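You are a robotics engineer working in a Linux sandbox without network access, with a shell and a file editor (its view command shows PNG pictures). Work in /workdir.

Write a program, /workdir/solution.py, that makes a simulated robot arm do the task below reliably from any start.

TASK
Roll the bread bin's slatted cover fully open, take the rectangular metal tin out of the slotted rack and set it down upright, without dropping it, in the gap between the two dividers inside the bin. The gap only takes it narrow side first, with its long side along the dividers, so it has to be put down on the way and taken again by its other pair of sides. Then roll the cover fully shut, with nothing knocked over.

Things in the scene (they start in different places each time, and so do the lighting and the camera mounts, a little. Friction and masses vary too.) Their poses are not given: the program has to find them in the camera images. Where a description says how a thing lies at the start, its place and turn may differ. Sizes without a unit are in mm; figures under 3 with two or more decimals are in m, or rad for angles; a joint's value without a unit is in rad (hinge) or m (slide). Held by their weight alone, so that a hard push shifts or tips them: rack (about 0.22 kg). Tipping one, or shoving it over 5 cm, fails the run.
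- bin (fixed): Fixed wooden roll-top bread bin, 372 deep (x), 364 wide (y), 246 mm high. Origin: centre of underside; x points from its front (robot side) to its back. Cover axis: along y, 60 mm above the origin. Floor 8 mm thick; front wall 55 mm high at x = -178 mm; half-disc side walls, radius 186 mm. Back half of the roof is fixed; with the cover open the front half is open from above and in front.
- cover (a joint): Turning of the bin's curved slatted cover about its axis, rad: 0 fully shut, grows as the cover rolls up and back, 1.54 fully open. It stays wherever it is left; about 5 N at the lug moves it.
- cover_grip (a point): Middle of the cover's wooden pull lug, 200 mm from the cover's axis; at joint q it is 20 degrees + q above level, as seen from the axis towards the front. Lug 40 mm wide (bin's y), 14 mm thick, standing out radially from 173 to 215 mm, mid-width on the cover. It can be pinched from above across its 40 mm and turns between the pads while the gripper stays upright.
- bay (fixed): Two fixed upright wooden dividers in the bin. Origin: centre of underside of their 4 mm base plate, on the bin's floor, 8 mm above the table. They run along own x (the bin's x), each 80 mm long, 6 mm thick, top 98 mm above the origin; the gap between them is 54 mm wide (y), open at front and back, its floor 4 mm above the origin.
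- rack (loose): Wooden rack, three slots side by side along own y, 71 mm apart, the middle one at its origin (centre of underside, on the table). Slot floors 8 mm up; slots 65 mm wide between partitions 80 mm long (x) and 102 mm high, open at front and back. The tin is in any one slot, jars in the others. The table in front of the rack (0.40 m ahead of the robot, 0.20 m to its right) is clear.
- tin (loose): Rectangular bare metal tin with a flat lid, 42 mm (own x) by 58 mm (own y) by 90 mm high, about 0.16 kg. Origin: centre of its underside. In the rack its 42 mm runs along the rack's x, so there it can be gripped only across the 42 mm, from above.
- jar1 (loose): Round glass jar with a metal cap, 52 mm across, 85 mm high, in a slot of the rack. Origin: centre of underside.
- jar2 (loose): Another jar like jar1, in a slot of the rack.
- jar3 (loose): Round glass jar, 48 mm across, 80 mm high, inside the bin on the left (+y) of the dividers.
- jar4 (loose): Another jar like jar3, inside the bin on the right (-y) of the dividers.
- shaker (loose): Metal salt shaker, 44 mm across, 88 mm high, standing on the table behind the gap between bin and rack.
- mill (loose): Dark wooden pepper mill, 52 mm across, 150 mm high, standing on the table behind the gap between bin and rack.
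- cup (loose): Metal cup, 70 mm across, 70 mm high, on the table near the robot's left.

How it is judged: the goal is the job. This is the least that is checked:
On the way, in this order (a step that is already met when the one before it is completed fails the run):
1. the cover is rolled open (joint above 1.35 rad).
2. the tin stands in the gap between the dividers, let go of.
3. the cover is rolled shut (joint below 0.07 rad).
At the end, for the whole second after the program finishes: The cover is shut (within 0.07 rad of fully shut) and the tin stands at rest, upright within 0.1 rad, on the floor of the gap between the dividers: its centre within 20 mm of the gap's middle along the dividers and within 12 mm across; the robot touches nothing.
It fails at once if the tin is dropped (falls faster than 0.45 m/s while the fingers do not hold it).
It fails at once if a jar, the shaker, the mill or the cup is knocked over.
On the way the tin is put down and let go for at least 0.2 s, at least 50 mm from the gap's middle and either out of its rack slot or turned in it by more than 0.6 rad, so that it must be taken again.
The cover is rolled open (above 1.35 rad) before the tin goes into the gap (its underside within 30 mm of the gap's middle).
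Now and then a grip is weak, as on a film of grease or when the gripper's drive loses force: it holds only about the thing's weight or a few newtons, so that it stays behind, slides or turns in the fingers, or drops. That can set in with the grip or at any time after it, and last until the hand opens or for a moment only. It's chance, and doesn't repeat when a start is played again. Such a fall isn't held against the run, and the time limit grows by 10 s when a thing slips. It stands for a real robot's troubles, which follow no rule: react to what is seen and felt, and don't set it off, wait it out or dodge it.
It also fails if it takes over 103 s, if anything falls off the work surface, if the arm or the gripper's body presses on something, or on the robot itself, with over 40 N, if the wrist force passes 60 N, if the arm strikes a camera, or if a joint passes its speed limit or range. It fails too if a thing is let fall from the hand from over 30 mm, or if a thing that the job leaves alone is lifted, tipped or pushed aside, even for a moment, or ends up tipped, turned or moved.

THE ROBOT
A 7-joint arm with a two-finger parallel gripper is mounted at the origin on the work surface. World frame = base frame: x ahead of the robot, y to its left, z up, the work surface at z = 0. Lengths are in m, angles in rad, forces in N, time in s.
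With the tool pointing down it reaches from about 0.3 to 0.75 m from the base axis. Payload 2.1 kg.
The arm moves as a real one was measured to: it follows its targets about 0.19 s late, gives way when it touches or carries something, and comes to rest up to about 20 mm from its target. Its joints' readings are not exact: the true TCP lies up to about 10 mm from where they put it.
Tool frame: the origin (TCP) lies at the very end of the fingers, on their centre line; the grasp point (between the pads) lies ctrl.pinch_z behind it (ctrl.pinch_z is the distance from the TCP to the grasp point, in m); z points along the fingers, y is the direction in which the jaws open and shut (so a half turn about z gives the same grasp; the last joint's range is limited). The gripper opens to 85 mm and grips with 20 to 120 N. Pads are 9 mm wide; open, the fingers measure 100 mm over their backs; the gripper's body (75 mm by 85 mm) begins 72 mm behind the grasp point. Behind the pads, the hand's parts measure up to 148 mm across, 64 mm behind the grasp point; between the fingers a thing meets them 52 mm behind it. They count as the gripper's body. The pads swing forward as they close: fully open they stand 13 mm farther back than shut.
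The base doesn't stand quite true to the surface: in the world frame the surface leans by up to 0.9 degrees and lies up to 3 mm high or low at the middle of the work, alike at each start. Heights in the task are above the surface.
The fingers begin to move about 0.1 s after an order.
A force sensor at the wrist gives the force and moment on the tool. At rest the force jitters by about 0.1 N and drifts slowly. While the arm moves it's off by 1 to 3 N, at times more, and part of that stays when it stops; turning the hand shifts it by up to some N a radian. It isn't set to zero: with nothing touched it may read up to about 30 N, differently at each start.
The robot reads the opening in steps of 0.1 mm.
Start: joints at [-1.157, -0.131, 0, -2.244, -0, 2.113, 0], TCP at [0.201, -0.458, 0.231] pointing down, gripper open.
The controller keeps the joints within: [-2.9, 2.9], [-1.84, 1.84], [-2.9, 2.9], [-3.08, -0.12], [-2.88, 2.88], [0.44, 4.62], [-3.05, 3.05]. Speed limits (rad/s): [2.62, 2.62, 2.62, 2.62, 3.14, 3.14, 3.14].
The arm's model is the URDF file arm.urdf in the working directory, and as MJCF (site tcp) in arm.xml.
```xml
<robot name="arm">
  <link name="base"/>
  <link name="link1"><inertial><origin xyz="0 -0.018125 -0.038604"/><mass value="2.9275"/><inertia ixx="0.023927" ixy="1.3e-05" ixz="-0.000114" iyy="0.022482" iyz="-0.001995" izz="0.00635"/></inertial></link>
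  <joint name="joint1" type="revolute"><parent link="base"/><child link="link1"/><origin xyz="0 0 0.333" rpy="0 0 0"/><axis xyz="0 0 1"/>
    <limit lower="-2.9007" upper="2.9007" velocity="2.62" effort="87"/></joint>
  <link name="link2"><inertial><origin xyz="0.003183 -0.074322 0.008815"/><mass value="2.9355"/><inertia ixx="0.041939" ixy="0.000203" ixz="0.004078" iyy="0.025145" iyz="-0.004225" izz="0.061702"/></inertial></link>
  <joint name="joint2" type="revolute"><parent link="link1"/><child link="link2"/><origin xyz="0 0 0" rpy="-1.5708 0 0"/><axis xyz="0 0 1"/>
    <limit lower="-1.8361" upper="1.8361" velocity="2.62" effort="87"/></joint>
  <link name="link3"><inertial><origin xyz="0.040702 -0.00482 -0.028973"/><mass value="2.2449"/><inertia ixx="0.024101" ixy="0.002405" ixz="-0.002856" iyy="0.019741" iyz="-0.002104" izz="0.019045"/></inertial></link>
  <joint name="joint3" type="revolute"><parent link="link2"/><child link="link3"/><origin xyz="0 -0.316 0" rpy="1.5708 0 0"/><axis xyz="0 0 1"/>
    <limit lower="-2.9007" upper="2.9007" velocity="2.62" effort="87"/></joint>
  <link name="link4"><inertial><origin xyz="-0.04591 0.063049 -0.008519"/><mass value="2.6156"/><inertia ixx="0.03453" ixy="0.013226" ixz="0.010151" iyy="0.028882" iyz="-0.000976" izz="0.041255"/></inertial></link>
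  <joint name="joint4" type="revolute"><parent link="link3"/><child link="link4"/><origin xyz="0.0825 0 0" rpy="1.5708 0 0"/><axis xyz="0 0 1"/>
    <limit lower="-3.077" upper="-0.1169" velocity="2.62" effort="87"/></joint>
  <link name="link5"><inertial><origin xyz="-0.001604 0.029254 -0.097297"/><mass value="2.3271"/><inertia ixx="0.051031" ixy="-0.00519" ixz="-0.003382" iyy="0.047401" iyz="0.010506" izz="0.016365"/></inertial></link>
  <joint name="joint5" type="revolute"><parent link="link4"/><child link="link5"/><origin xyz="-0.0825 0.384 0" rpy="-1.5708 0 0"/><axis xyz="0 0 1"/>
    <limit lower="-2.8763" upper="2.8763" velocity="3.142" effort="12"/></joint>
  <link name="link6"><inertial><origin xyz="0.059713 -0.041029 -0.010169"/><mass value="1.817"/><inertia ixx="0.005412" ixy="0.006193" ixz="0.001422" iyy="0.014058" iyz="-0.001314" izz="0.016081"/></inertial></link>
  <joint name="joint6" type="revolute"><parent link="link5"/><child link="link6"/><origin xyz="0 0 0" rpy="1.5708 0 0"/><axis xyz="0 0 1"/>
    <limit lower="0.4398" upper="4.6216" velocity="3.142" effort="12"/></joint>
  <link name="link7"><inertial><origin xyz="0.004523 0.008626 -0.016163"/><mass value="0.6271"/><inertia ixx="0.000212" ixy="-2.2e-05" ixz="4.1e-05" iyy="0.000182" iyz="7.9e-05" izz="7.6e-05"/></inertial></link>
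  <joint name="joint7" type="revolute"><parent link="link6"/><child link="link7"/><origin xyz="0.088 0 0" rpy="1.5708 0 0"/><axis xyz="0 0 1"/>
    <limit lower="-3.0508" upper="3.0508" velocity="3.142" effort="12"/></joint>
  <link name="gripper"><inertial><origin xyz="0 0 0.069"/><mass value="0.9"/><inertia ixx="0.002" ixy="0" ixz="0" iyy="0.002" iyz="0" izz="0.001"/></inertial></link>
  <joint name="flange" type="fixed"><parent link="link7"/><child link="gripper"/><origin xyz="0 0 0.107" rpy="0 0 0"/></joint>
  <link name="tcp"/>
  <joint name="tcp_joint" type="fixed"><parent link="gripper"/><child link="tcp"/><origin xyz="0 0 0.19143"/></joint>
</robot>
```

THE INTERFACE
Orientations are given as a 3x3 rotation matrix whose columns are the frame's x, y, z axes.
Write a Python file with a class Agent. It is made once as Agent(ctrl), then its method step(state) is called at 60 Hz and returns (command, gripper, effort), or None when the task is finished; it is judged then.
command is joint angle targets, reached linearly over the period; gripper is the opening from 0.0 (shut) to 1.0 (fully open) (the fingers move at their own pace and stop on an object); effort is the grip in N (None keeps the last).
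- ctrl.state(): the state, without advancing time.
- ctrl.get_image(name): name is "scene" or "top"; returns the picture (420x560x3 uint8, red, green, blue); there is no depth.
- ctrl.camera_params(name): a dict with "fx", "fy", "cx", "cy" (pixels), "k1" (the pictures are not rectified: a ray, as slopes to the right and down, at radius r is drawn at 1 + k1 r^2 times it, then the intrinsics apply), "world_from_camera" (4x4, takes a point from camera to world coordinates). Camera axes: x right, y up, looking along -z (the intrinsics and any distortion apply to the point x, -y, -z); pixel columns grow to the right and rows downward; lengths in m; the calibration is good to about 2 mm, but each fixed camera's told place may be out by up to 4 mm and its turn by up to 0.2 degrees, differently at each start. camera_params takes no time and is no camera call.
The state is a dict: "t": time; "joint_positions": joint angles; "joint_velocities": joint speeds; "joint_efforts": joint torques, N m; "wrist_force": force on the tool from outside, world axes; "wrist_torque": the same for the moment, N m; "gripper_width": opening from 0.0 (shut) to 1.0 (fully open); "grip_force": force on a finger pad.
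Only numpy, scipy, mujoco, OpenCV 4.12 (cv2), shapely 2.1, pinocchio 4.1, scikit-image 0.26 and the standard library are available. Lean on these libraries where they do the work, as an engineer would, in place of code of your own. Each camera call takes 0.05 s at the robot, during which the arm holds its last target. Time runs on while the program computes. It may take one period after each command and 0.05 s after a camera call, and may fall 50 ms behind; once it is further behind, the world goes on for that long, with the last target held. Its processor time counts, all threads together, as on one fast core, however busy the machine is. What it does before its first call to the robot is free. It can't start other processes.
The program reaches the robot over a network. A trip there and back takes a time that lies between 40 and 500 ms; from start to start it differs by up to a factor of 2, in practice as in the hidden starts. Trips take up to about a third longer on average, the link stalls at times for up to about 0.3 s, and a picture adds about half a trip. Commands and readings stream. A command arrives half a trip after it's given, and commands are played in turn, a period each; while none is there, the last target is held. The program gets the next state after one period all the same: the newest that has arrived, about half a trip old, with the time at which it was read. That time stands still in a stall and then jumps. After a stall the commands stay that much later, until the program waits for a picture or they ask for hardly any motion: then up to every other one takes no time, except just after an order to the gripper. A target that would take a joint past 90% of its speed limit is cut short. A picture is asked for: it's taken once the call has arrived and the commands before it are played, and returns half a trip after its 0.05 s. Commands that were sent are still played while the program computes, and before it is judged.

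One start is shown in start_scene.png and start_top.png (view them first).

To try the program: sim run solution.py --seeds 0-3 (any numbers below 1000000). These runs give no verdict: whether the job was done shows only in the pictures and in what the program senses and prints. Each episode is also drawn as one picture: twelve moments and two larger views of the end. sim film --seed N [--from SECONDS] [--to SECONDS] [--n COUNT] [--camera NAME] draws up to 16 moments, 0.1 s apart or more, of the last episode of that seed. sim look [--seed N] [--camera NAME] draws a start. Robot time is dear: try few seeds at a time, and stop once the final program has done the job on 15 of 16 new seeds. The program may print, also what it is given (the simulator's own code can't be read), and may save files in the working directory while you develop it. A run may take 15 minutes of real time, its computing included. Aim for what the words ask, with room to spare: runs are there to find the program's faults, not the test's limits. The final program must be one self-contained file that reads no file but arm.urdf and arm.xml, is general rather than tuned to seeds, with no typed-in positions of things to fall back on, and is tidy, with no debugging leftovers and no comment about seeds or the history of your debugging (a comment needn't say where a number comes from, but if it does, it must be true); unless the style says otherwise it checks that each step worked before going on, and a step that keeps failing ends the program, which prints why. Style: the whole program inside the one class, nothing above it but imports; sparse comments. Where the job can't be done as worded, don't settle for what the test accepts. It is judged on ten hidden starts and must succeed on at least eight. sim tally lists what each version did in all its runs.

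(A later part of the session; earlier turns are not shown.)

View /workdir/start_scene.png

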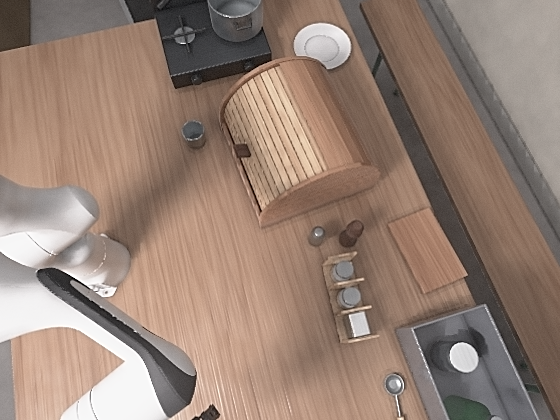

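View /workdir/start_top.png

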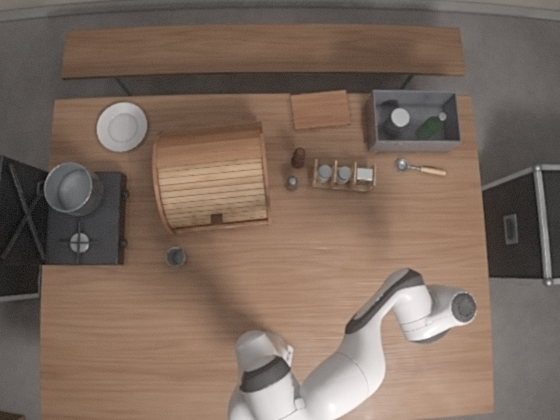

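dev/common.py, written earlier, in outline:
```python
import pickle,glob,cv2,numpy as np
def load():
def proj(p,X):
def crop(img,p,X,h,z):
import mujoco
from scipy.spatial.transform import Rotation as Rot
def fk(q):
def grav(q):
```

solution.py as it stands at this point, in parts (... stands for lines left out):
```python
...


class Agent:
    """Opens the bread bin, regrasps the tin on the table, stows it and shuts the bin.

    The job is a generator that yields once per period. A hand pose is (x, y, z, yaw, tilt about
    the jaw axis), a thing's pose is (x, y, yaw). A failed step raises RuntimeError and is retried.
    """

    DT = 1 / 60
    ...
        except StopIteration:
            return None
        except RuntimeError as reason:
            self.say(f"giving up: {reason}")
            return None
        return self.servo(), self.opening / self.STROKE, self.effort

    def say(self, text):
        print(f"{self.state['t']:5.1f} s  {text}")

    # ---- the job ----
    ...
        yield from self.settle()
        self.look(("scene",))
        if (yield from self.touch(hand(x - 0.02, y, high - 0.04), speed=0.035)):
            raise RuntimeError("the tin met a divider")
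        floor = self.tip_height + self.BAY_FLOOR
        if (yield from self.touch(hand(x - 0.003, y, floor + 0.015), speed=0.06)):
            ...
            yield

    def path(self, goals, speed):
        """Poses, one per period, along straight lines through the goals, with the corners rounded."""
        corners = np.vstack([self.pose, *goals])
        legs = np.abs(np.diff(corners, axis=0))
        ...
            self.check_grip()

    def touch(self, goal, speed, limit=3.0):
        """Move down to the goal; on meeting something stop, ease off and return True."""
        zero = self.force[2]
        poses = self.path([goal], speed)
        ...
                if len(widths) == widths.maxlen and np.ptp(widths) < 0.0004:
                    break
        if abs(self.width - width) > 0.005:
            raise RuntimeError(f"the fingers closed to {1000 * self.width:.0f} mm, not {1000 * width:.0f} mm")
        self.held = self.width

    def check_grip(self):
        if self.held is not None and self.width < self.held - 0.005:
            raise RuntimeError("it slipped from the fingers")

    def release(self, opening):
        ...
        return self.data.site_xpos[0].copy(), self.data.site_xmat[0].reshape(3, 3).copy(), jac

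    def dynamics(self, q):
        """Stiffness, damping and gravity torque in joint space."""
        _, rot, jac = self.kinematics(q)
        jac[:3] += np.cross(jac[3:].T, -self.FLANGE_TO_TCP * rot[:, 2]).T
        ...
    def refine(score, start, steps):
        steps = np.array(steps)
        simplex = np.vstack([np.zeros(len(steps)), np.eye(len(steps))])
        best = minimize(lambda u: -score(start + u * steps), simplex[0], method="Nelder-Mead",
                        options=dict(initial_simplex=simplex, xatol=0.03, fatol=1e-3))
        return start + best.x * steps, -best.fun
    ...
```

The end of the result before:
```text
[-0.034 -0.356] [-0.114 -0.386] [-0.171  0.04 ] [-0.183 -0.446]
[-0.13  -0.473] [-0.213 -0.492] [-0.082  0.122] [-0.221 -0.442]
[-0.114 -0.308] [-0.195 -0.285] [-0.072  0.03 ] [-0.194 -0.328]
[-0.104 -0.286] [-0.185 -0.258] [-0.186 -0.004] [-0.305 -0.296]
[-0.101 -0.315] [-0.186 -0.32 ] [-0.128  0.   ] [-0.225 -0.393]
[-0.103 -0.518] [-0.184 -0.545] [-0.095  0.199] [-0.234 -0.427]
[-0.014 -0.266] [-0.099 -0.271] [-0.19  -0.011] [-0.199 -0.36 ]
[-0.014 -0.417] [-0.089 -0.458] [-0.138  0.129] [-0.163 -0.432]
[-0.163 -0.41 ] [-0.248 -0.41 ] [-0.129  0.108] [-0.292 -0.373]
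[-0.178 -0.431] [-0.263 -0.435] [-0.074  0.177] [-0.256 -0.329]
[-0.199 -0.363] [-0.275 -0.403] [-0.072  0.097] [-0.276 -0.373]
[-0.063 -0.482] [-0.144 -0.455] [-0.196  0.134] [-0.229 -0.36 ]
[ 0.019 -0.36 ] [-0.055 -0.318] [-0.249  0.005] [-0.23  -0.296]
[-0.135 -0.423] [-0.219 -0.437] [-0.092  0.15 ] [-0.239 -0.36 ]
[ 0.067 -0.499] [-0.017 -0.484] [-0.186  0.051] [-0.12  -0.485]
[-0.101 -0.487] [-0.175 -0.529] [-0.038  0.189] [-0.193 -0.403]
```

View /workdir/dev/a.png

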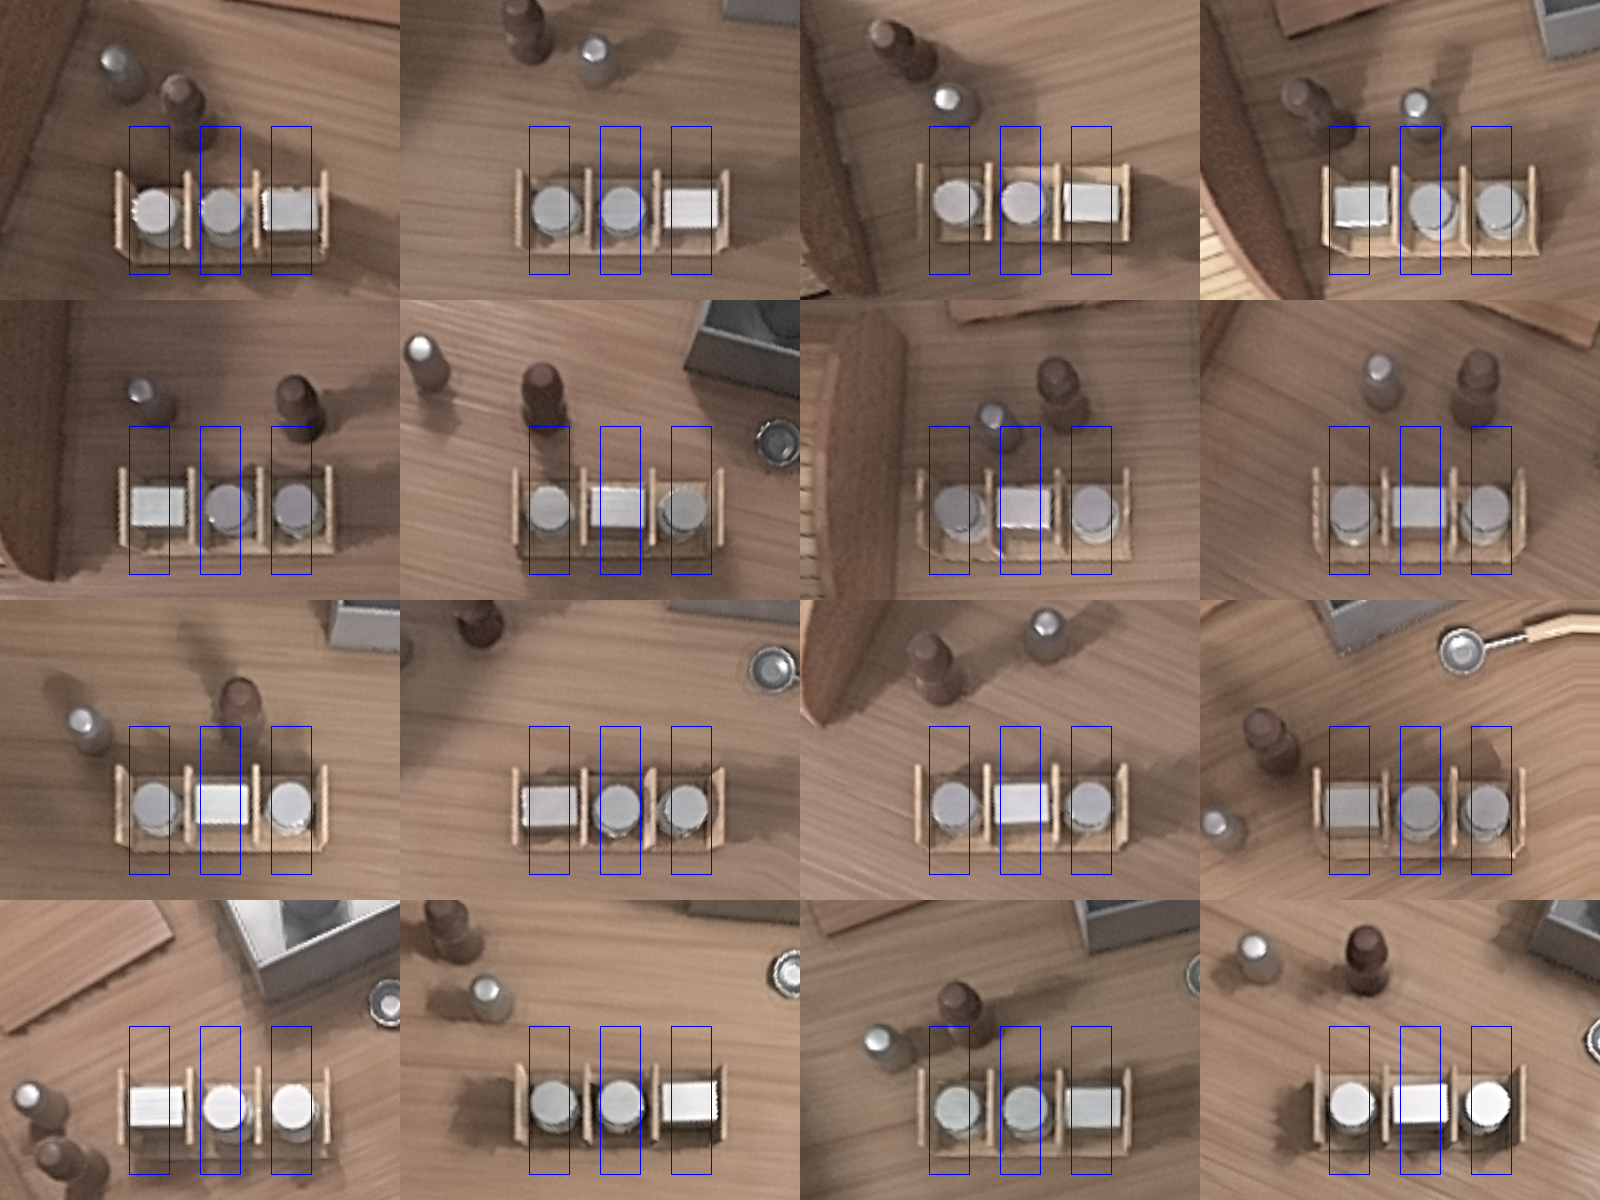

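```bash
cd /workdir; cat > solution.py <<'E'
import itertools
from collections import deque

import cv2
import mujoco
import numpy as np
from scipy.ndimage import convolve1d
from scipy.optimize import minimize
from scipy.spatial.transform import Rotation


class Agent:
    """Opens the bread bin, regrasps the tin on the table, stows it and shuts the bin.

    The job is a generator that yields once per period. A hand pose is (x, y, z, yaw, tilt about
    the jaw axis); a thing's pose is (x, y, yaw). A step that fails raises RuntimeError.
    """

    DT = 1 / 60
    UP = np.array([0.0, 0.0, 1.0])
    TRIES = 4

    # The arm's impedance; checked against logged free motions, as are the torques in servo().
    JOINT_STIFFNESS = np.diag([40.0, 30, 50, 25, 35, 25, 10])
    JOINT_DAMPING = np.diag([4.0, 6, 5, 5, 3, 2, 1])
    FLANGE_STIFFNESS = np.diag([400.0, 400, 400, 15, 15, 15])
    FLANGE_DAMPING = np.diag([37.0, 37, 37, 2, 2, 2])
    FLANGE_TO_TCP = 0.19143
    STROKE = 0.085

    PARK = np.array([0.27, -0.36, 0.28])  # out of the cameras' way
    CLEAR_SPOT = np.array([0.40, -0.20])  # the free table that the task names

    LUG_SHUT, COVER_OPEN = np.radians(20), 1.54
    LUG_WIDTH, LUG_RADIUS, LUG_BITE = 0.04, 0.202, 0.011
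    LUG_TILT = 0.25  # an upright hand may not reach the far end of the arc
    TIN_NARROW, TIN_WIDE, TIN_HEIGHT, TIN_WEIGHT = 0.042, 0.058, 0.09, 1.6
    FIRST_BITE, SECOND_BITE = 0.033, 0.045  # finger tips below the tin's lid
    SLOT_PITCH, SLOT_FLOOR, BAY_FLOOR, DIVIDER_TOP = 0.071, 0.008, 0.012, 0.106

    def __init__(self, ctrl):
        cv2.setNumThreads(1)
        self.ctrl = ctrl
        self.model = mujoco.MjModel.from_xml_path("arm.xml")
        self.data = mujoco.MjData(self.model)
        self.script = self.job()
        self.state = None
        self.opening, self.effort = self.STROKE, 40.0
        self.held = None  # width of what is in the fingers
        self.push = np.zeros(3)
        self.stiff = True  # whether position errors are corrected; off in contact
        self.trim, self.lean, self.ref_speed = np.zeros((3, 7))
        self.sent = deque(maxlen=60)
        self.lag, self.lag_cost = 0, np.zeros(60)
        self.forces = deque(maxlen=5)
        self.lug_trace = []

    def step(self, state):
        self.sense(state)
        try:
            next(self.script)
        except StopIteration:
            return None
        except RuntimeError as reason:
            self.say(f"giving up: {reason}")
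            return None
        return self.servo(), self.opening / self.STROKE, self.effort

    def say(self, text):
        print(f"{self.state['t']:5.1f} s  {text}")

    # ---- the job ----

    def job(self):
        views = self.look()
        self.bins = self.find_bin(views)
        self.bin = self.bins.mean(axis=0)
        self.rack, tin = self.find_rack(views)
        views = yield from self.set_cover(self.COVER_OPEN, views)
        self.bay = self.find_bay(views)
        views = yield from self.stow(tin)
        yield from self.set_cover(0.0, views)
        self.say("done")

    def set_cover(self, goal, views):
        cover = self.find_cover(views)
        for _ in range(self.TRIES):
            at_stop = False
            try:
                at_stop = yield from self.roll_cover(cover, goal)
            except RuntimeError as reason:
                self.say(f"rolling the cover: {reason}")
                yield from self.halt()
                yield from self.leave_lug()
            views = yield from self.park_and_look()
            cover = self.find_cover(views)
            self.say(f"cover seen at {cover:.2f} rad, end stop {'felt' if at_stop else 'not felt'}")
            short = goal - cover if goal else cover
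            if short < (0.065 if at_stop else 0.02):
                return views
        raise RuntimeError("the cover does not reach its end")

    def stow(self, tin):
        for _ in range(self.TRIES):
            self.last_tin = tin[:2]
            try:
                if self.in_gap(tin):
                    yield from self.centre_in_gap(tin)
                else:
                    yield from self.take_to_spot(tin)
                    yield from self.regrasp()
                    yield from self.insert()
            except RuntimeError as reason:
                self.say(f"moving the tin: {reason}")
                yield from self.halt()
                yield from self.abandon_tin()
            views = yield from self.park_and_look()
            tin = self.find_tin(views, self.last_tin)
            along, across = self.local(self.bin, tin) - self.bay
            self.say(f"tin seen upright, {1000 * along:.0f} mm along and {1000 * across:.0f} mm across from the gap's middle")
            if self.in_gap(tin) and abs(along) < 0.014:
                return views
            if self.over_bin(tin) and not self.in_gap(tin):
                raise RuntimeError("the tin stands in the bin outside the gap, too near the jars to take")
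        raise RuntimeError("the tin does not get into the gap")

    def in_bin(self, x, y, z):
        return self.place(self.bin, [(x, y, z)])[0]

    def over_bin(self, point, margin=0.0):
        return np.all(np.abs(self.local(self.bin, point)) < 0.186 + margin)

    def in_gap(self, point):
        return np.all(np.abs(self.local(self.bin, point) - self.bay) < (0.06, 0.011))

    def at_rack(self, point, margin=0.0):
        return np.all(np.abs(self.local(self.rack, point)) < (0.04 + margin, 0.11))

    def floor_under(self, point):
        return self.BAY_FLOOR if self.over_bin(point) else self.SLOT_FLOOR if self.at_rack(point) else 0.0

    def raised(self, z):
        return np.r_[self.pose[:2], z, self.pose[3:]]

    def park_and_look(self):
        route = [self.raised(max(self.pose[2], 0.2))]
        if self.over_bin(self.pose, 0.05):
            y = self.local(self.bin, self.pose)[1]
            route.append(np.r_[self.in_bin(-0.25, y - 0.03, max(self.pose[2], 0.22)), self.pose[3:]])
        yield from self.move(*route, np.r_[self.PARK, self.pose[3], 0], speed=0.4)
        yield from self.settle(0.02)
        return self.look()

    # ---- the cover ----

    def lug(self, cover):
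        return self.in_bin(*self.around(self.LUG_RADIUS, self.LUG_SHUT + cover))

    def mid_plane(self, x):
        """The bin's middle (y at this x) by the joint readings, as felt while holding the lug."""
        along, across = np.reshape(self.lug_trace, (-1, 2)).T
        if len(along) == 0 or np.ptp(along) < 0.1:
            return 0.0
        return np.polyval(np.polyfit(along, across, 1), x)

    def roll_cover(self, start, end):
        """Pinch the lug and follow its arc; tells whether the end stop was felt."""
        turn = np.array([self.bin[2], self.LUG_TILT])
        axis = self.frame(np.r_[0, 0, 0, turn])[:, 2]
        x, _, z = self.around(self.LUG_RADIUS, self.LUG_SHUT + start)
        grasp = np.r_[self.in_bin(x, self.mid_plane(x), z) + self.LUG_BITE * axis, turn]
        above = grasp - np.r_[0.05 * axis, 0, 0]
        height = max(above[2] + 0.02, 0.22)
        self.opening = 0.075
        yield from self.move(np.r_[self.in_bin(-0.26, -0.1, height), turn], np.r_[above[:2], height, turn], above, speed=0.4)
        yield from self.settle(0.004)
        if (yield from self.touch(grasp, speed=0.06)):
            yield from self.move(self.pose - np.r_[0.007 * axis, 0, 0], speed=0.05)
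        yield from self.settle()
        zero = self.force
        yield from self.grip(self.LUG_WIDTH, 35)

        shift = self.actual[:3] - self.lug(start)
        direction, cover, rate = np.sign(end - start), start, 0.0
        while True:
            left = (end - cover) * direction
            rate = min(rate + 0.7 * self.DT, np.clip(1.6 * left, 0.1, 0.42))
            cover += direction * rate * self.DT
            tangent = self.lug(cover + 0.01 * direction) - self.lug(cover)
            tangent /= np.linalg.norm(tangent)
            force = self.force - zero
            resistance = -force @ tangent
            shift += 0.0015 * self.DT * (force + resistance * tangent)  # give way across the arc
            self.push = 4.5 * tangent * min(1.0, rate / 0.1)
            self.pose = np.r_[self.lug(cover) + shift, turn]
            yield
            self.check_grip()
            self.lug_trace.append(self.local(self.bin, self.actual[:3] - self.LUG_BITE * axis))
            if left > 0.15 and resistance > 18:
                raise RuntimeError("it jams")
            at_stop = left < 0.1 and resistance > 10
            if at_stop or left < -0.22:
                break
        yield from self.wait(0.2)
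        self.push = np.zeros(3)
        yield from self.move(np.r_[self.actual[:3], turn])
        yield from self.leave_lug()
        return at_stop

    def leave_lug(self):
        yield from self.release(0.07)
        yield from self.move(self.pose - np.r_[0.05 * self.frame(self.pose)[:, 2], 0, 0])

    # ---- the tin ----

    def reach_down(self, grasp, opening):
        self.opening = opening
        yield from self.settle(0.003)
        if (yield from self.touch(grasp, speed=0.06)):
            raise RuntimeError("the fingers met something on the way down")
        yield from self.settle(0.0012)

    def pick_up(self, width, floor):
        """Grip and lift a little; grip anew if the hold is weak or the weight isn't felt."""
        self.tip_height = self.actual[2] - floor
        for _ in range(self.TRIES):
            empty, grasp = (yield from self.weigh()), self.pose
            yield from self.grip(width, 70)
            self.stiff, self.push = True, self.TIN_WEIGHT * self.UP
            yield from self.move(grasp + (0, 0, 0.012, 0, 0), speed=0.04)
            yield from self.settle(0.002)
            weight = empty - (yield from self.weigh())
            self.check_grip()
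            print('DBG weight %.2f %.1f %.4f' % (weight, self.state["grip_force"], self.width))
            if weight > 0.65 * self.TIN_WEIGHT and self.state["grip_force"] > 0.8 * self.effort:
                return
            self.say(f"weak hold on the tin (weight {weight:.1f} N, grip {self.state['grip_force']:.0f} N), gripping anew")
            yield from self.set_down(floor, overshoot=0.002)
            yield from self.move(grasp, speed=0.04)
            yield from self.settle()
        raise RuntimeError("it doesn't come up with the hand")

    def set_down(self, floor, overshoot=0.02):
        yield from self.touch(self.raised(floor + self.tip_height - overshoot), speed=0.022)
        self.push = np.zeros(3)
        yield from self.settle(0.004, timeout=0.5)
        self.left_at = self.actual.copy()
        print('DBG set down %.4f' % (self.actual[2] - floor - self.tip_height))
        yield from self.release(self.width + 0.016)

    def spot(self):
        """Where the tin is put down: the clear table, with room for the hand before the rack."""
        x, y = self.local(self.rack, self.CLEAR_SPOT)
        return self.place(self.rack, [(min(x, -0.13), y, 0)])[0, :2]

    def take_to_spot(self, tin):
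        floor = self.floor_under(tin)
        yaw = self.nearest(tin[2] + np.pi / 2, np.arctan2(tin[1], tin[0]) + 0.9)
        grasp = np.r_[tin[:2], floor + self.TIN_HEIGHT - self.FIRST_BITE, yaw, 0]
        yield from self.move(grasp + (0, 0, 0.14, 0, 0), grasp + (0, 0, 0.055, 0, 0), speed=0.3)
        yield from self.reach_down(grasp, 0.072)
        yield from self.pick_up(self.TIN_NARROW, floor)
        goal = np.r_[self.spot(), self.pose[2], self.bin[2], 0]
        if self.at_rack(tin, 0.04):
            y = self.local(self.rack, tin)[1]
            mouth = np.r_[self.place(self.rack, [(-0.085, y, self.pose[2])])[0], self.pose[3:]]
            faces_bin = y > self.SLOT_PITCH / 2 and self.rack[2] < self.bin[2] - 0.2
            if faces_bin or self.over_bin(mouth, 0.08):
                yield from self.move(self.raised(self.tip_height + 0.12), speed=0.07)
                yield from self.move(np.r_[goal[:2], self.pose[2], goal[3:]], goal)
            else:
                yield from self.move(mouth, speed=0.06)
                yield from self.move(np.r_[(mouth[:3] + goal[:3]) / 2, mouth[3:]], goal)
        elif np.linalg.norm(goal[:2] - tin[:2]) > 0.06:
            yield from self.carry_to_spot(goal[3])
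        else:
            yield from self.move(goal)
        yield from self.settle(0.003)
        yield from self.set_down(0.0)

    def regrasp(self):
        """The first grip centred the tin across its narrow side, so the second needs no camera."""
        centre = self.left_at
        lid = centre[2] + self.FIRST_BITE
        self.opening = self.STROKE
        yield from self.move(self.raised(lid + 0.018), speed=0.12)
        yield from self.move(np.r_[centre[:2], self.pose[2], centre[3] + np.pi / 2, 0])
        yield from self.reach_down(self.raised(lid - self.SECOND_BITE), self.STROKE)
        self.off_centre = self.local(self.actual[[0, 1, 3]], centre)[0]
        yield from self.pick_up(self.TIN_WIDE, 0.0)

    def over_gap(self, x, y, z):
        return np.r_[self.in_bin(x, y, z), self.bin[2] + np.pi / 2, 0]

    def insert(self):
        x, y = self.bay + (0, self.mid_plane(self.bay[0]) - self.off_centre)
        high = self.tip_height + self.DIVIDER_TOP + 0.02
        yield from self.move(self.raised(high - 0.02), speed=0.15)
        # Going down slantwise keeps the hand clear of the open cover's edge.
        yield from self.move(self.raised(high), self.over_gap(-0.27, min(-0.2, y), high), self.over_gap(-0.26, y, high),
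                             self.over_gap(x - 0.022, y, high), speed=0.2)
        for side in (0.0, 0.006, -0.006):
            if side:
                yield from self.move(self.raised(high), self.over_gap(x - 0.022, y + side, high), speed=0.05)
            yield from self.settle()
            if not (yield from self.touch(self.over_gap(x - 0.018, y + side, high - 0.045), speed=0.035)):
                break
            self.say("the tin met a divider")
        else:
            raise RuntimeError("it doesn't find the gap")
        if (yield from self.touch(self.over_gap(x, y + side, self.tip_height + self.BAY_FLOOR + 0.012), speed=0.06)):
            if self.actual[2] > self.tip_height + self.BAY_FLOOR + self.SECOND_BITE:
                raise RuntimeError("it sticks between the dividers")
            yield from self.release(self.width + 0.016)  # it had slid down in the fingers
        else:
            yield from self.settle()
            yield from self.set_down(self.BAY_FLOOR)
        yield from self.leave_tin()

    def centre_in_gap(self, tin):
        x, y = self.local(self.bin, tin) + (0, self.mid_plane(self.bay[0]))
        grasp = self.over_gap(x, y, self.BAY_FLOOR + self.TIN_HEIGHT - self.FIRST_BITE)
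        if x > self.bay[0] + 0.025:
            raise RuntimeError("it stands too far under the roof")
        yield from self.move(self.over_gap(-0.26, -0.15, 0.22), self.over_gap(-0.26, y, 0.2), self.over_gap(x - 0.03, y, 0.13),
                             grasp + (0, 0, 0.05, 0, 0), speed=0.3)
        yield from self.reach_down(grasp, self.STROKE)
        yield from self.pick_up(self.TIN_WIDE, self.floor_under(tin))
        yield from self.move(self.over_gap(self.bay[0], y, self.pose[2]), speed=0.05)
        yield from self.settle()
        yield from self.set_down(self.BAY_FLOOR)
        yield from self.leave_tin()

    def leave_tin(self):
        clear = self.floor_under(self.pose) + self.TIN_HEIGHT + 0.02
        yield from self.move(self.raised(max(self.pose[2], clear)), speed=0.1)
        if self.over_bin(self.pose):
            yield from self.move(self.pose + np.r_[self.in_bin(-0.05, 0, 0.03) - self.in_bin(0, 0, 0), 0, 0])

    def carry_to_spot(self, yaw):
        high = self.tip_height + self.DIVIDER_TOP + 0.02
        route = []
        if self.over_bin(self.pose, 0.12):
            x, y = self.local(self.bin, self.pose)
            route = [np.r_[self.in_bin(min(x, -0.27), side, high), self.pose[3:]] for side in (y, min(y, -0.2))]
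        yield from self.move(self.raised(high), speed=0.1)
        yield from self.move(*route, np.r_[self.spot(), high, yaw, 0], speed=0.2)
        yield from self.move(self.raised(self.tip_height + 0.04))

    def abandon_tin(self):
        """After a mishap: put the tin down if it is still held, and get the hand clear."""
        if self.held is not None:
            try:
                yield from self.carry_to_spot(self.pose[3])
                yield from self.settle(0.003)
                yield from self.set_down(0.0)
            except RuntimeError as reason:
                yield from self.halt()
                if self.held is not None:
                    raise
                self.say(f"taking the tin back: {reason}")
        yield from self.release(max(self.opening, 0.075))
        yield from self.leave_tin()

    # ---- motions ----

    def wait(self, duration):
        for _ in range(round(duration / self.DT)):
            yield

    def path(self, goals, speed):
        """Poses, one per period, along straight lines through the goals, with the corners rounded."""
        corners = np.vstack([self.pose, *goals])
        legs = np.abs(np.diff(corners, axis=0))
        far = np.linalg.norm(corners[:, :2], axis=1) > 0.66
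        speeds = np.where(far[1:] | far[:-1], min(speed, 0.25), speed)
        spans = np.maximum(np.linalg.norm(legs[:, :3], axis=1) / speeds, legs[:, 3:].max(axis=1) / 1.4)
        times = np.r_[0, np.cumsum(spans + 1e-6)]
        blend = 0.3 + 1.2 * speed
        clock = np.arange(-blend / 2, times[-1] + blend / 2 + self.DT, self.DT)
        poses = np.column_stack([np.interp(clock, times, column) for column in corners.T])
        window = np.hanning(round(blend / self.DT) | 1)
        return convolve1d(poses, window / window.sum(), axis=0, mode="nearest")

    def move(self, *goals, speed=0.15):
        zero = self.force
        for pose in self.path(goals, speed):
            self.pose = pose
            yield
            self.check_grip()
            if self.stiff and np.linalg.norm(self.force - zero) > 16:
                raise RuntimeError("the hand ran into something")

    def touch(self, goal, speed):
        """Move down to the goal; on meeting something stop, ease off and return True."""
        zero = self.force[2]
        while True:
            self.stiff = True
            poses = self.path([goal], speed)
            for pose in itertools.chain(poses, [poses[-1]] * self.lag):
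                self.pose = pose
                yield
                self.check_grip()
                if self.force[2] - zero > 2.0:
                    break
            else:
                return False
            self.stiff = False
            yield from self.wait(0.1)
            if (yield from self.weigh()) - zero > 1.0:
                yield from self.move(self.raised(self.actual[2] - 0.002), speed=0.05)
                self.stiff = not self.held
                return True

    def settle(self, tolerance=0.0015, timeout=1.5):
        for _ in self.wait(timeout):
            miss = (self.actual - self.pose) * (1, 1, 1, 0.1, 0.1)
            if np.linalg.norm(miss) < tolerance and self.speed < 6 * tolerance:
                return
            yield

    def halt(self):
        """Let the commands under way run out, then stay where the hand is."""
        self.stiff, self.push = False, np.zeros(3)
        yield from self.wait(0.4)
        if self.held is not None and self.width < self.held - 0.005:
            self.held = None
        yield from self.move(np.r_[self.actual[:3], self.pose[3:]], speed=0.1)
        self.stiff = True

    def weigh(self):
        readings = []
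        for _ in self.wait(0.2):
            yield
            readings.append(self.state["wrist_force"][2])
        return np.mean(readings)

    def grip(self, width, effort):
        self.opening, self.effort, self.stiff = 0.0, effort, False
        start, widths = self.width, deque(maxlen=8)
        for _ in self.wait(2.5):
            yield
            if self.fresh and self.width < start - 0.003:
                widths.append(self.width)
                if len(widths) == widths.maxlen and np.ptp(widths) < 0.0004:
                    break
        if abs(self.width - width) > 0.005:
            raise RuntimeError(f"the fingers closed to {1000 * self.width:.0f} mm, not {1000 * width:.0f} mm")
        self.held = self.width

    def check_grip(self):
        if self.held is None:
            return
        if self.width < self.held - 0.005:
            raise RuntimeError("it slipped from the fingers")
        self.last_tin = self.actual[:2]

    def release(self, opening):
        self.opening, self.held = opening, None
        for _ in self.wait(2.0):
            yield
            if self.width > opening - 0.003:
                break
        self.stiff = True

    # ---- the arm ----

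    @staticmethod
    def frame(pose):
        return Rotation.from_euler("xyz", [np.pi, -pose[4], pose[3]]).as_matrix()

    @staticmethod
    def nearest(angle, near, period=np.pi):
        return angle + period * np.round((near - angle) / period)

    def kinematics(self, q):
        self.data.qpos[:] = q
        mujoco.mj_kinematics(self.model, self.data)
        mujoco.mj_comPos(self.model, self.data)
        jac = np.zeros((6, 7))
        mujoco.mj_jacSite(self.model, self.data, jac[:3], jac[3:], 0)
        return self.data.site_xpos[0].copy(), self.data.site_xmat[0].reshape(3, 3).copy(), jac

    def dynamics(self, q):
        """Stiffness, damping and gravity torque in joint space."""
        _, rot, jac = self.kinematics(q)
        jac[:3] += np.cross(jac[3:].T, -self.FLANGE_TO_TCP * rot[:, 2]).T
        mujoco.mj_forward(self.model, self.data)
        return (self.JOINT_STIFFNESS + jac.T @ self.FLANGE_STIFFNESS @ jac,
                self.JOINT_DAMPING + jac.T @ self.FLANGE_DAMPING @ jac,
                self.data.qfrc_bias.copy())

    def inverse(self, pose, q):
        """Joints near q for a hand pose, with the elbow kept up, and their Jacobian."""
        goal = self.frame(pose)
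        q, free = q.copy(), [0, 1, 3, 4, 5, 6]
        q[2] = 0.0
        for _ in range(2):
            tcp, rot, jac = self.kinematics(q)
            error = np.r_[pose[:3] - tcp, Rotation.from_matrix(goal @ rot.T).as_rotvec()]
            q[free] += np.linalg.solve(jac[:, free], error)
        return q, jac

    def sense(self, state):
        first = self.state is None
        self.fresh = first or state["t"] > self.state["t"]
        self.state = state
        q, speed = state["joint_positions"], state["joint_velocities"]
        tcp, rot, jac = self.kinematics(q)
        self.actual = np.r_[tcp, np.arctan2(rot[0, 1], -rot[1, 1]), np.arctan2(rot[2, 0], -rot[2, 2])]
        if first:
            self.pose, self.ref = self.actual.copy(), q.copy()
            self.sent.extend([(q, q)] * self.sent.maxlen)
        self.actual[3] = self.nearest(self.actual[3], self.pose[3], 2 * np.pi)
        self.speed = np.linalg.norm(jac[:3] @ speed) + 0.05 * abs(speed[6])
        self.width = state["gripper_width"] * self.STROKE
        if self.fresh:
            self.forces.append(state["wrist_force"])
        self.force = np.mean(self.forces, axis=0)

        # The motor torques tell which of the targets sent was being played, whatever the link's delay.
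        stiffness, damping, gravity = self.dynamics(q)
        played = q + np.linalg.solve(stiffness, state["joint_efforts"] - gravity + damping @ speed)
        targets, refs = np.swapaxes(self.sent, 0, 1)
        jump = np.abs(np.arange(len(targets)) - self.lag)
        cost = np.minimum(self.lag_cost, 0.004 + 0.002 * jump) + np.minimum(np.linalg.norm(targets - played, axis=1), 0.05)
        self.lag_cost = cost - cost.min()
        self.lag = int(np.argmin(cost + 0.001 * jump))
        self.error = refs[self.lag] - q

    def servo(self):
        """The joint target that makes the soft, sticky arm follow self.pose and exert self.push."""
        q, jac = self.inverse(self.pose, self.ref)
        speed = (q - self.ref) / self.DT
        accel = np.clip((speed - self.ref_speed) / self.DT, -6, 6)
        self.ref, self.ref_speed = q, speed
        stiffness, damping, gravity = self.dynamics(q)
        inertial = np.zeros(7)
        mujoco.mj_mulM(self.model, self.data, inertial, accel)
        friction = np.array([0.88, 0.72 + 0.011 * abs(gravity[1]), 0.5, 0.88, 0.65, 0.69, 0.51])
        bias = np.array([-0.48 - 0.19 * q[0], 0.54 + 0.065 * gravity[1] + 0.97 * q[1], 0.28,
                         0.075 * gravity[3] - 0.7, 0.0, -0.13, 0.0])
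        wanted = speed / 0.004
        if self.stiff:
            wanted = wanted + self.error / 0.0015
            if self.fresh and self.speed < 0.12:
                excess = self.error - np.clip(self.error, -0.0007, 0.0007)
                self.trim = np.clip(self.trim + 1.2 * self.DT * stiffness @ np.clip(excess, -0.01, 0.01), -1.5, 1.5)
        self.lean += np.clip(np.clip(wanted, -1, 1) - self.lean, -0.35, 0.35)
        torque = inertial + damping @ speed + friction * self.lean + bias + self.trim + jac[:3].T @ self.push
        target = q + np.linalg.solve(stiffness, torque)
        self.sent.appendleft((target, q))
        return target

    # ---- vision: outlines of known shapes are fitted to colour contrasts ----

    def look(self):
        return [(self.ctrl.camera_params(name), self.features(self.ctrl.get_image(name))) for name in ("top", "scene")]

    @staticmethod
    def features(image):
        """Yellowness (the pale wood), log brightness and greyness (the lids), relative to the table."""
        red, green, blue = cv2.split(cv2.GaussianBlur(image.astype(np.float32), (0, 0), 0.7))
        total = red + green + blue + 20
        saturation = (red - blue) / total
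        hue = (green - blue) / np.maximum(red - blue, 4)
        wood = saturation > np.percentile(saturation, 55)
        level = saturation / np.median(saturation[wood])
        yellow = np.clip(hue - np.median(hue[wood]), -0.2, 0.3) * np.clip(3.3 * (level - 0.25), 0, 1)
        return cv2.merge([yellow / 0.15, np.log(total) / 0.3, np.clip(1 - level, 0, 1) / 0.6]).astype(np.float32)

    @staticmethod
    def sample(view, points):
        camera, image = view
        frame = camera["world_from_camera"]
        seen = (points - frame[:3, 3]) @ frame[:3, :3]
        slope = seen[..., :2] / seen[..., 2:] * [-1, 1]
        slope *= 1 + camera["k1"] * np.sum(slope ** 2, axis=-1, keepdims=True)
        pixels = slope * [camera["fx"], camera["fy"]] + [camera["cx"], camera["cy"]]
        return cv2.remap(image, pixels.astype(np.float32), None, cv2.INTER_LINEAR, borderMode=cv2.BORDER_REPLICATE)

    @staticmethod
    def place(pose, points):
        """Points of a thing's own frame in the world, for one or many of its poses."""
        x, y, yaw = np.moveaxis(np.asarray(pose)[..., None], -2, 0)
        px, py, pz = np.asarray(points, float).T
        cos, sin = np.cos(yaw), np.sin(yaw)
        return np.stack([x + cos * px - sin * py, y + sin * px + cos * py, pz + 0 * x], axis=-1)

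    @staticmethod
    def local(pose, point):
        """A world point's x and y in a thing's own frame."""
        cos, sin = np.cos(pose[2]), np.sin(pose[2])
        return np.array([[cos, sin], [-sin, cos]]) @ (point[:2] - pose[:2])

    @staticmethod
    def around(radius, angle, y=0.0):
        """Points of the bin's frame about the cover's axis; the angle is above level, towards the front."""
        radius, angle, y = np.broadcast_arrays(radius, angle, y)
        return np.stack([-radius * np.cos(angle), y, 0.06 + radius * np.sin(angle)], axis=-1)

    @staticmethod
    def edge(points, outward, signed=(0, 0, 0), unsigned=(0, 0, 0)):
        """Rows of point, outward direction and weights of each feature's contrast (inside less outside)."""
        return np.hstack([np.broadcast_to(part, points.shape) for part in (points, outward, signed, unsigned)])

    def match(self, view, poses, edges, reach):
        poses = np.atleast_2d(poses)
        inside, outside = (self.sample(view, self.place(poses, edges[:, :3] + side * edges[:, 3:6]))
                           for side in (-reach, reach))
        contrast = np.tanh(inside - outside)
        return np.sum(contrast * edges[:, 6:9] + np.abs(contrast) * edges[:, 9:], axis=(1, 2)) / len(edges)

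    def search(self, views, edges, reach, *axes):
        """The poses of a grid, best first."""
        poses = np.array(list(itertools.product(*axes)))
        scores = np.hstack([sum(self.match(view, part, edges, reach) for view in views)
                            for part in np.array_split(poses, len(poses) // 500 + 1)])
        return poses[np.argsort(-scores)]

    def fit(self, views, edges, pose, reaches, turn=0.02):
        """Refine a pose. The cameras share the yaw but each gets its own x and y, being a little out."""
        def score(poses, reach):
            return np.mean([self.match(view, own, edges, reach)[0] for view, own in zip(views, poses)])

        poses = np.broadcast_to(pose, (2, 3))
        for reach in reaches:
            step = 0.7 * reach
            moves = np.array([[(step, 0, 0)] * 2, [(0, step, 0)] * 2, [(0, 0, turn)] * 2,
                              [(0.002, 0, 0), (-0.002, 0, 0)], [(0, 0.002, 0), (0, -0.002, 0)]])
            best = minimize(lambda u: -score(poses + np.tensordot(u, moves, 1), reach), np.zeros(5), method="Nelder-Mead",
                            options=dict(initial_simplex=np.eye(6, 5, -1), xatol=0.05, fatol=1e-3))
            poses = poses + np.tensordot(best.x, moves, 1)
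        return poses, -best.fun

    def box_edges(self, length, width, height):
        half, along = (length / 2, width / 2, 0), np.linspace(-0.8, 0.8, 7)[:, None]
        return np.vstack([self.edge((side * out + along * run) * half + height * self.UP, side * out, (0, 0.5, 1))
                          for out, run in (np.eye(3)[:2], np.eye(3)[1::-1]) for side in (-1, 1)])

    def cap_edges(self, y=0.0):
        turn = np.linspace(0, 2 * np.pi, 16, endpoint=False)
        outward = np.c_[np.cos(turn), np.sin(turn), 0 * turn]
        return self.edge(0.0235 * outward + (0, y, 0.094), outward, (0, 0.4, 1))

    def board_edges(self, middles, height):
        """The top faces of upright boards, 80 mm along x and 6 mm thick."""
        return np.vstack([self.edge(np.linspace((-0.036, y + side * 0.003, height), (0.036, y + side * 0.003, height), 8),
                                    (0, side, 0), (0.25, 1, 0)) for y in middles for side in (-1, 1)])

    def cover_edges(self, cover):
        angle, dark = self.LUG_SHUT + cover, (-1, -0.5, 0)
        radii, span = np.linspace(0.18, 0.21, 6), np.linspace(-0.015, 0.015, 6)
        return np.vstack([
            self.edge(self.around(radii, angle + 0.035, 0.02), (0, 1, 0), dark),
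            self.edge(self.around(radii, angle + 0.035, -0.02), (0, -1, 0), dark),
            self.edge(self.around(0.174, angle + 0.04, span), (1, 0, 0), dark),
            self.edge(self.around(0.215, angle - 0.03, span), (-1, 0, 0), dark),
            self.edge(self.around(0.17, cover - 0.02, 10 * span), (-1, 0, 0), (np.clip(4 * cover - 1, 0, 3), 0, 0))])

    def find_bin(self, views):
        """The bin's pose as each camera sees it, from the pale cover's border and the side walls."""
        arc, rim, span = np.linspace(0.45, 1.55, 16), np.linspace(0.3, 2.4, 16), np.linspace(-0.16, 0.16, 16)
        pale, any_step = (1, 0.3, 0), (0.3, 0.5, 0)
        border = np.vstack([self.edge(self.around(0.174, arc, 0.17), (0, 1, 0), pale),
                            self.edge(self.around(0.186, arc, -0.17), (0, -1, 0), pale),
                            self.edge(self.around(0.184, 1.61, span), (1, 0, 0), pale)])
        walls = np.vstack([self.edge(self.around(0.186, rim, 0.182), (0, 1, 0), unsigned=any_step),
                           self.edge(self.around(0.186, rim, -0.182), (0, -1, 0), unsigned=any_step),
                           self.edge(np.c_[span, 0 * span - 0.182, 0 * span], (0, -1, 0), unsigned=any_step)])
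        pose = self.search(views, border[::2], 0.014, np.arange(0.45, 0.82, 0.014), np.arange(-0.05, 0.4, 0.014),
                           np.arange(-0.32, 0.33, 0.08))[0]
        poses, _ = self.fit(views, border, pose, (0.012, 0.007))
        poses, score = self.fit(views, np.vstack([border, walls]), poses, (0.004, 0.004))
        print('DBG bin', poses.mean(0), (poses[1] - poses[0]) * 1e3, round(score, 2))
        if score < 0.15:
            raise RuntimeError("the bin is not seen")
        return poses

    def find_cover(self, views):
        angles = np.arange(-0.06, 1.62, 0.015)
        scores = [sum(self.match(view, pose, edges, 0.004)[0] for view, pose in zip(views, self.bins))
                  for edges in map(self.cover_edges, angles)]
        return np.clip(angles[np.argmax(scores)], 0, self.COVER_OPEN)

    def find_rack(self, views):
        """The rack's pose and the tin's: of its three lids, the one that is more a box than a disc."""
        slots = self.SLOT_PITCH * np.arange(-1, 2)
        caps = np.vstack([self.cap_edges(y) for y in slots])
        partitions = self.board_edges(self.SLOT_PITCH * np.arange(-1.5, 2), 0.102)
        pose = self.search(views, caps[::2], 0.011, np.arange(0.4, 0.74, 0.01), np.arange(-0.48, -0.08, 0.01),
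                           np.arange(-0.6, 0.61, 0.1))[0]
        poses, _ = self.fit(views, caps, pose, (0.008,))
        poses, score = self.fit(views, np.vstack([caps, partitions]), poses, (0.003, 0.003))
        lid = self.box_edges(self.TIN_NARROW, self.TIN_WIDE, self.SLOT_FLOOR + self.TIN_HEIGHT)
        fits = []
        for y in slots:
            start = np.c_[self.place(poses, [(0, y, 0)])[:, 0, :2], poses[:, 2]]
            tin, as_box = self.fit(views, lid, start, (0.003,), turn=0)
            fits.append((as_box - self.fit(views, self.cap_edges(), start, (0.003,), turn=0)[1], tin.mean(axis=0)))
        boxiness, tin = max(fits, key=lambda pair: pair[0])
        print('DBG rack', poses.mean(0), (poses[1] - poses[0]) * 1e3, round(score, 2), np.round([f[0] for f in fits], 2))
        if score < 0.3 or boxiness < 0:
            raise RuntimeError("the rack with the tin is not seen")
        return poses.mean(axis=0), tin

    def find_bay(self, views):
        """The gap's middle in the bin's frame, each camera measuring from the bin as it sees it."""
        pale, top = (1, 0.3, 0), self.DIVIDER_TOP
        ends = [self.edge(np.linspace((x, y, 0.06), (x, y, top), 4), (np.sign(x), 0, 0), pale)
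                for x in (-0.04, 0.04) for y in (-0.03, 0.03)]
        edges = np.vstack([self.board_edges((-0.03, 0.03), top), *ends,
                           self.edge(np.linspace((-0.036, 0.033, top), (0.036, 0.033, top), 8), (0, 1, 0), pale),
                           self.edge(np.linspace((-0.04, -0.03, 0.01), (-0.04, 0.03, 0.01), 6), (-1, 0, 0), pale)])
        spots = np.array(list(itertools.product(np.arange(-0.14, -0.04, 0.005), np.arange(-0.1, 0.1, 0.002), [0])))
        grids = [self.place(pose, spots) + (0, 0, pose[2]) for pose in self.bins]
        best = np.argmax(sum(self.match(view, grid, edges, 0.004) for view, grid in zip(views, grids)))
        poses, score = self.fit(views, edges, [grid[best] for grid in grids], (0.003, 0.003), turn=0)
        print('DBG bay', [self.local(*pair) for pair in zip(self.bins, poses)], round(score, 2))
        if score < 0.2:
            raise RuntimeError("the dividers are not seen")
        return np.mean([self.local(*pair) for pair in zip(self.bins, poses)], axis=0)

    def find_tin(self, views, near):
        """The pose of the tin, standing near where it was last held."""
        offsets = np.arange(-0.1, 0.101, 0.008)
        faces = [(self.TIN_NARROW, self.TIN_WIDE, self.TIN_HEIGHT), (self.TIN_NARROW, self.TIN_HEIGHT, self.TIN_WIDE),
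                 (self.TIN_WIDE, self.TIN_HEIGHT, self.TIN_NARROW)]
        fits = []
        for length, width, height in faces:
            rough = self.box_edges(length, width, height + self.floor_under(near))
            pose = self.search(views, rough, 0.006, near[0] + offsets, near[1] + offsets, np.arange(0, np.pi, 0.26))[0]
            edges = self.box_edges(length, width, height + self.floor_under(pose))
            fits.append(self.fit(views, edges, pose, (0.005, 0.003), turn=0.08))
        poses, score = fits[0]
        print('DBG tin', np.round([f[1] for f in fits], 2), [self.local(*pair) - self.bay for pair in zip(self.bins, poses)])
        if score < max(0.45, fits[1][1], fits[2][1]):
            raise RuntimeError("the tin is not seen upright; it has probably fallen over")
        return poses.mean(axis=0)
E
cat > dev/t5.py <<'E'
import sys,os,time;os.chdir('/workdir');sys.path.insert(0,'/workdir')
from common import *
from solution import Agent
np.set_printoptions(precision=4,suppress=True,linewidth=200)
A=Agent(None)
for e in load():
    t=time.time();V=[(e[n]['p'],A.features(e[n]['imgs'][0])) for n in ('top','scene')]
    A.bins=A.find_bin(V);A.find_rack(V);print(A.find_cover(V),time.time()-t)
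for f in sorted(glob.glob('dev/log/r1398*')):
    log,I,_=pickle.load(open(f,'rb'));W=lambda k:[(p,A.features(im)) for _,n,im,p in I[k:k+2]]
    A.bins=A.find_bin(W(0));A.bin=A.bins.mean(0);A.rack,_=A.find_rack(W(0));A.bay=A.find_bay(W(2));t=time.time();A.find_tin(W(5),A.in_bin(*A.bay,0));print(time.time()-t,[A.find_cover(W(k)) for k in (0,2,5,7)])
E
python3 dev/t5.py
```

```text
DBG bin [ 0.6273  0.2252 -0.1019] [-7.6513  0.9068  0.    ] 0.41
DBG rack [ 0.5766 -0.194   0.261 ] [-7.8425  2.499   0.    ] 0.71 [ 0.28 -0.14 -0.16]
0.09 0.5029351711273193
DBG bin [ 0.6727  0.2117 -0.1195] [-5.7933 -1.6897  0.    ] 0.38
DBG rack [ 0.4948 -0.3129  0.1033] [-8.8313 -2.7044  0.    ] 0.68 [ 0.34 -0.21 -0.28]
0.255 0.45453643798828125
DBG bin [0.589  0.1306 0.019 ] [-1.3975  2.9946  0.    ] 0.45
DBG rack [ 0.4624 -0.2475 -0.2592] [-1.2732  3.4028  0.    ] 0.68 [ 0.31 -0.28 -0.3 ]
0.26999999999999996 0.4760432243347168
DBG bin [0.6719 0.1261 0.1036] [ 2.0353 -7.324   0.    ] 0.53
DBG rack [ 0.5825 -0.2384 -0.2307] [ 3.1313 -7.2175  0.    ] 0.71 [-0.33 -0.14  0.24]
0.15 0.4549369812011719
DBG bin [ 0.6464  0.1804 -0.0525] [-1.2604 -2.0235  0.    ] 0.47
DBG rack [ 0.5285 -0.2     0.0034] [ 0.2766 -1.4597  0.    ] 0.75 [-0.22 -0.22  0.26]
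0.15 0.4524238109588623
DBG bin [ 0.6629  0.2096 -0.0683] [ 1.1128 -0.4734  0.    ] 0.4
DBG rack [ 0.5421 -0.3691  0.2559] [-1.3492  2.0977  0.    ] 0.68 [-0.24  0.27 -0.11]
0.06 0.4522361755371094
DBG bin [ 0.6373  0.1358 -0.1084] [-1.5668  4.2827  0.    ] 0.34
DBG rack [ 0.5915 -0.198  -0.0504] [0.4771 3.8315 0.    ] 0.58 [-0.08  0.37 -0.1 ]
0.045 0.48970913887023926
DBG bin [ 0.5772  0.2268 -0.0298] [3.2234 5.0809 0.    ] 0.35
DBG rack [ 0.5815 -0.2529  0.4653] [3.0462 4.4404 0.    ] 0.6 [-0.27  0.26 -0.09]
0.015 0.471341609954834
DBG bin [0.6662 0.1919 0.0669] [ 0.954  -3.5709  0.    ] 0.35
DBG rack [ 0.5359 -0.2986  0.0648] [ 2.6319 -0.5697  0.    ] 0.71 [-0.22  0.32 -0.27]
0.16499999999999998 0.4467768669128418
DBG bin [0.6308 0.1488 0.0638] [0.4203 4.8982 0.    ] 0.31
DBG rack [ 0.4941 -0.3666  0.113 ] [-6.8404  2.1314  0.    ] 0.7 [-0.27 -0.34  0.32]
0.22499999999999998 0.47809767723083496
DBG bin [ 0.7064  0.1487 -0.0819] [1.2026 4.3433 0.    ] 0.4
DBG rack [ 0.5046 -0.2619  0.3992] [2.556  2.4003 0.    ] 0.74 [-0.28  0.31 -0.31]
0.18 0.46429991722106934
DBG bin [ 0.6679  0.1316 -0.1175] [-0.4199 -1.3995  0.    ] 0.35
DBG rack [ 0.5216 -0.4043 -0.4394] [1.4198 0.0215 0.    ] 0.65 [-0.18 -0.18  0.25]
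0.09 0.48822474479675293
DBG bin [0.6052 0.1139 0.0848] [ 1.1657 -0.3774  0.    ] 0.32
DBG rack [ 0.6249 -0.3078 -0.4248] [0.7943 1.375  0.    ] 0.66 [-0.05 -0.1   0.38]
0.10499999999999998 0.4466674327850342
DBG bin [ 0.6686  0.1359 -0.1195] [-5.1483 -3.0362  0.    ] 0.25
DBG rack [ 0.5045 -0.342   0.0811] [ 2.6348 -3.5091  0.    ] 0.7 [ 0.43 -0.18 -0.18]
0.18 0.456984281539917
DBG bin [ 0.5485  0.2775 -0.0587] [-5.3373 -2.1905  0.    ] 0.43
DBG rack [ 0.5684 -0.2938 -0.2429] [-4.8248 -1.5493  0.    ] 0.71 [ 0.33 -0.43 -0.28]
0.21000000000000002 0.43880462646484375
DBG bin [ 0.6368  0.1791 -0.1101] [ 3.2089 -4.6618  0.    ] 0.34
DBG rack [ 0.51   -0.3583  0.4096] [-0.1034 -3.5245  0.    ] 0.66 [-0.25  0.42 -0.12]
0.16499999999999998 0.4413723945617676
DBG bin [0.6719 0.1261 0.1038] [ 1.4975 -7.4667  0.    ] 0.53
DBG rack [ 0.5825 -0.2384 -0.2297] [ 3.0744 -7.2879  0.    ] 0.71 [-0.33 -0.12  0.25]
DBG bay [array([-0.0911, -0.0042]), array([-0.092 , -0.0032])] 0.54
DBG tin [0.98 0.57 0.69] [array([-0.0092, -0.0001]), array([-0.0079,  0.0012])]
0.29647302627563477 [np.float64(0.15), np.float64(1.54), np.float64(1.54), np.float64(0.0)]
DBG bin [ 0.6272  0.2254 -0.102 ] [-7.4941  0.9297  0.    ] 0.41
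DBG rack [ 0.5764 -0.194   0.2645] [-7.9882  2.3794  0.    ] 0.71 [ 0.29 -0.14 -0.15]
DBG bay [array([-0.0862,  0.0166]), array([-0.0883,  0.019 ])] 0.6
DBG tin [1.13 0.65 0.6 ] [array([-0.0077,  0.0018]), array([-0.0068,  0.0041])]
0.316176176071167 [np.float64(0.09), np.float64(1.54), np.float64(1.54), np.float64(0.0)]
```

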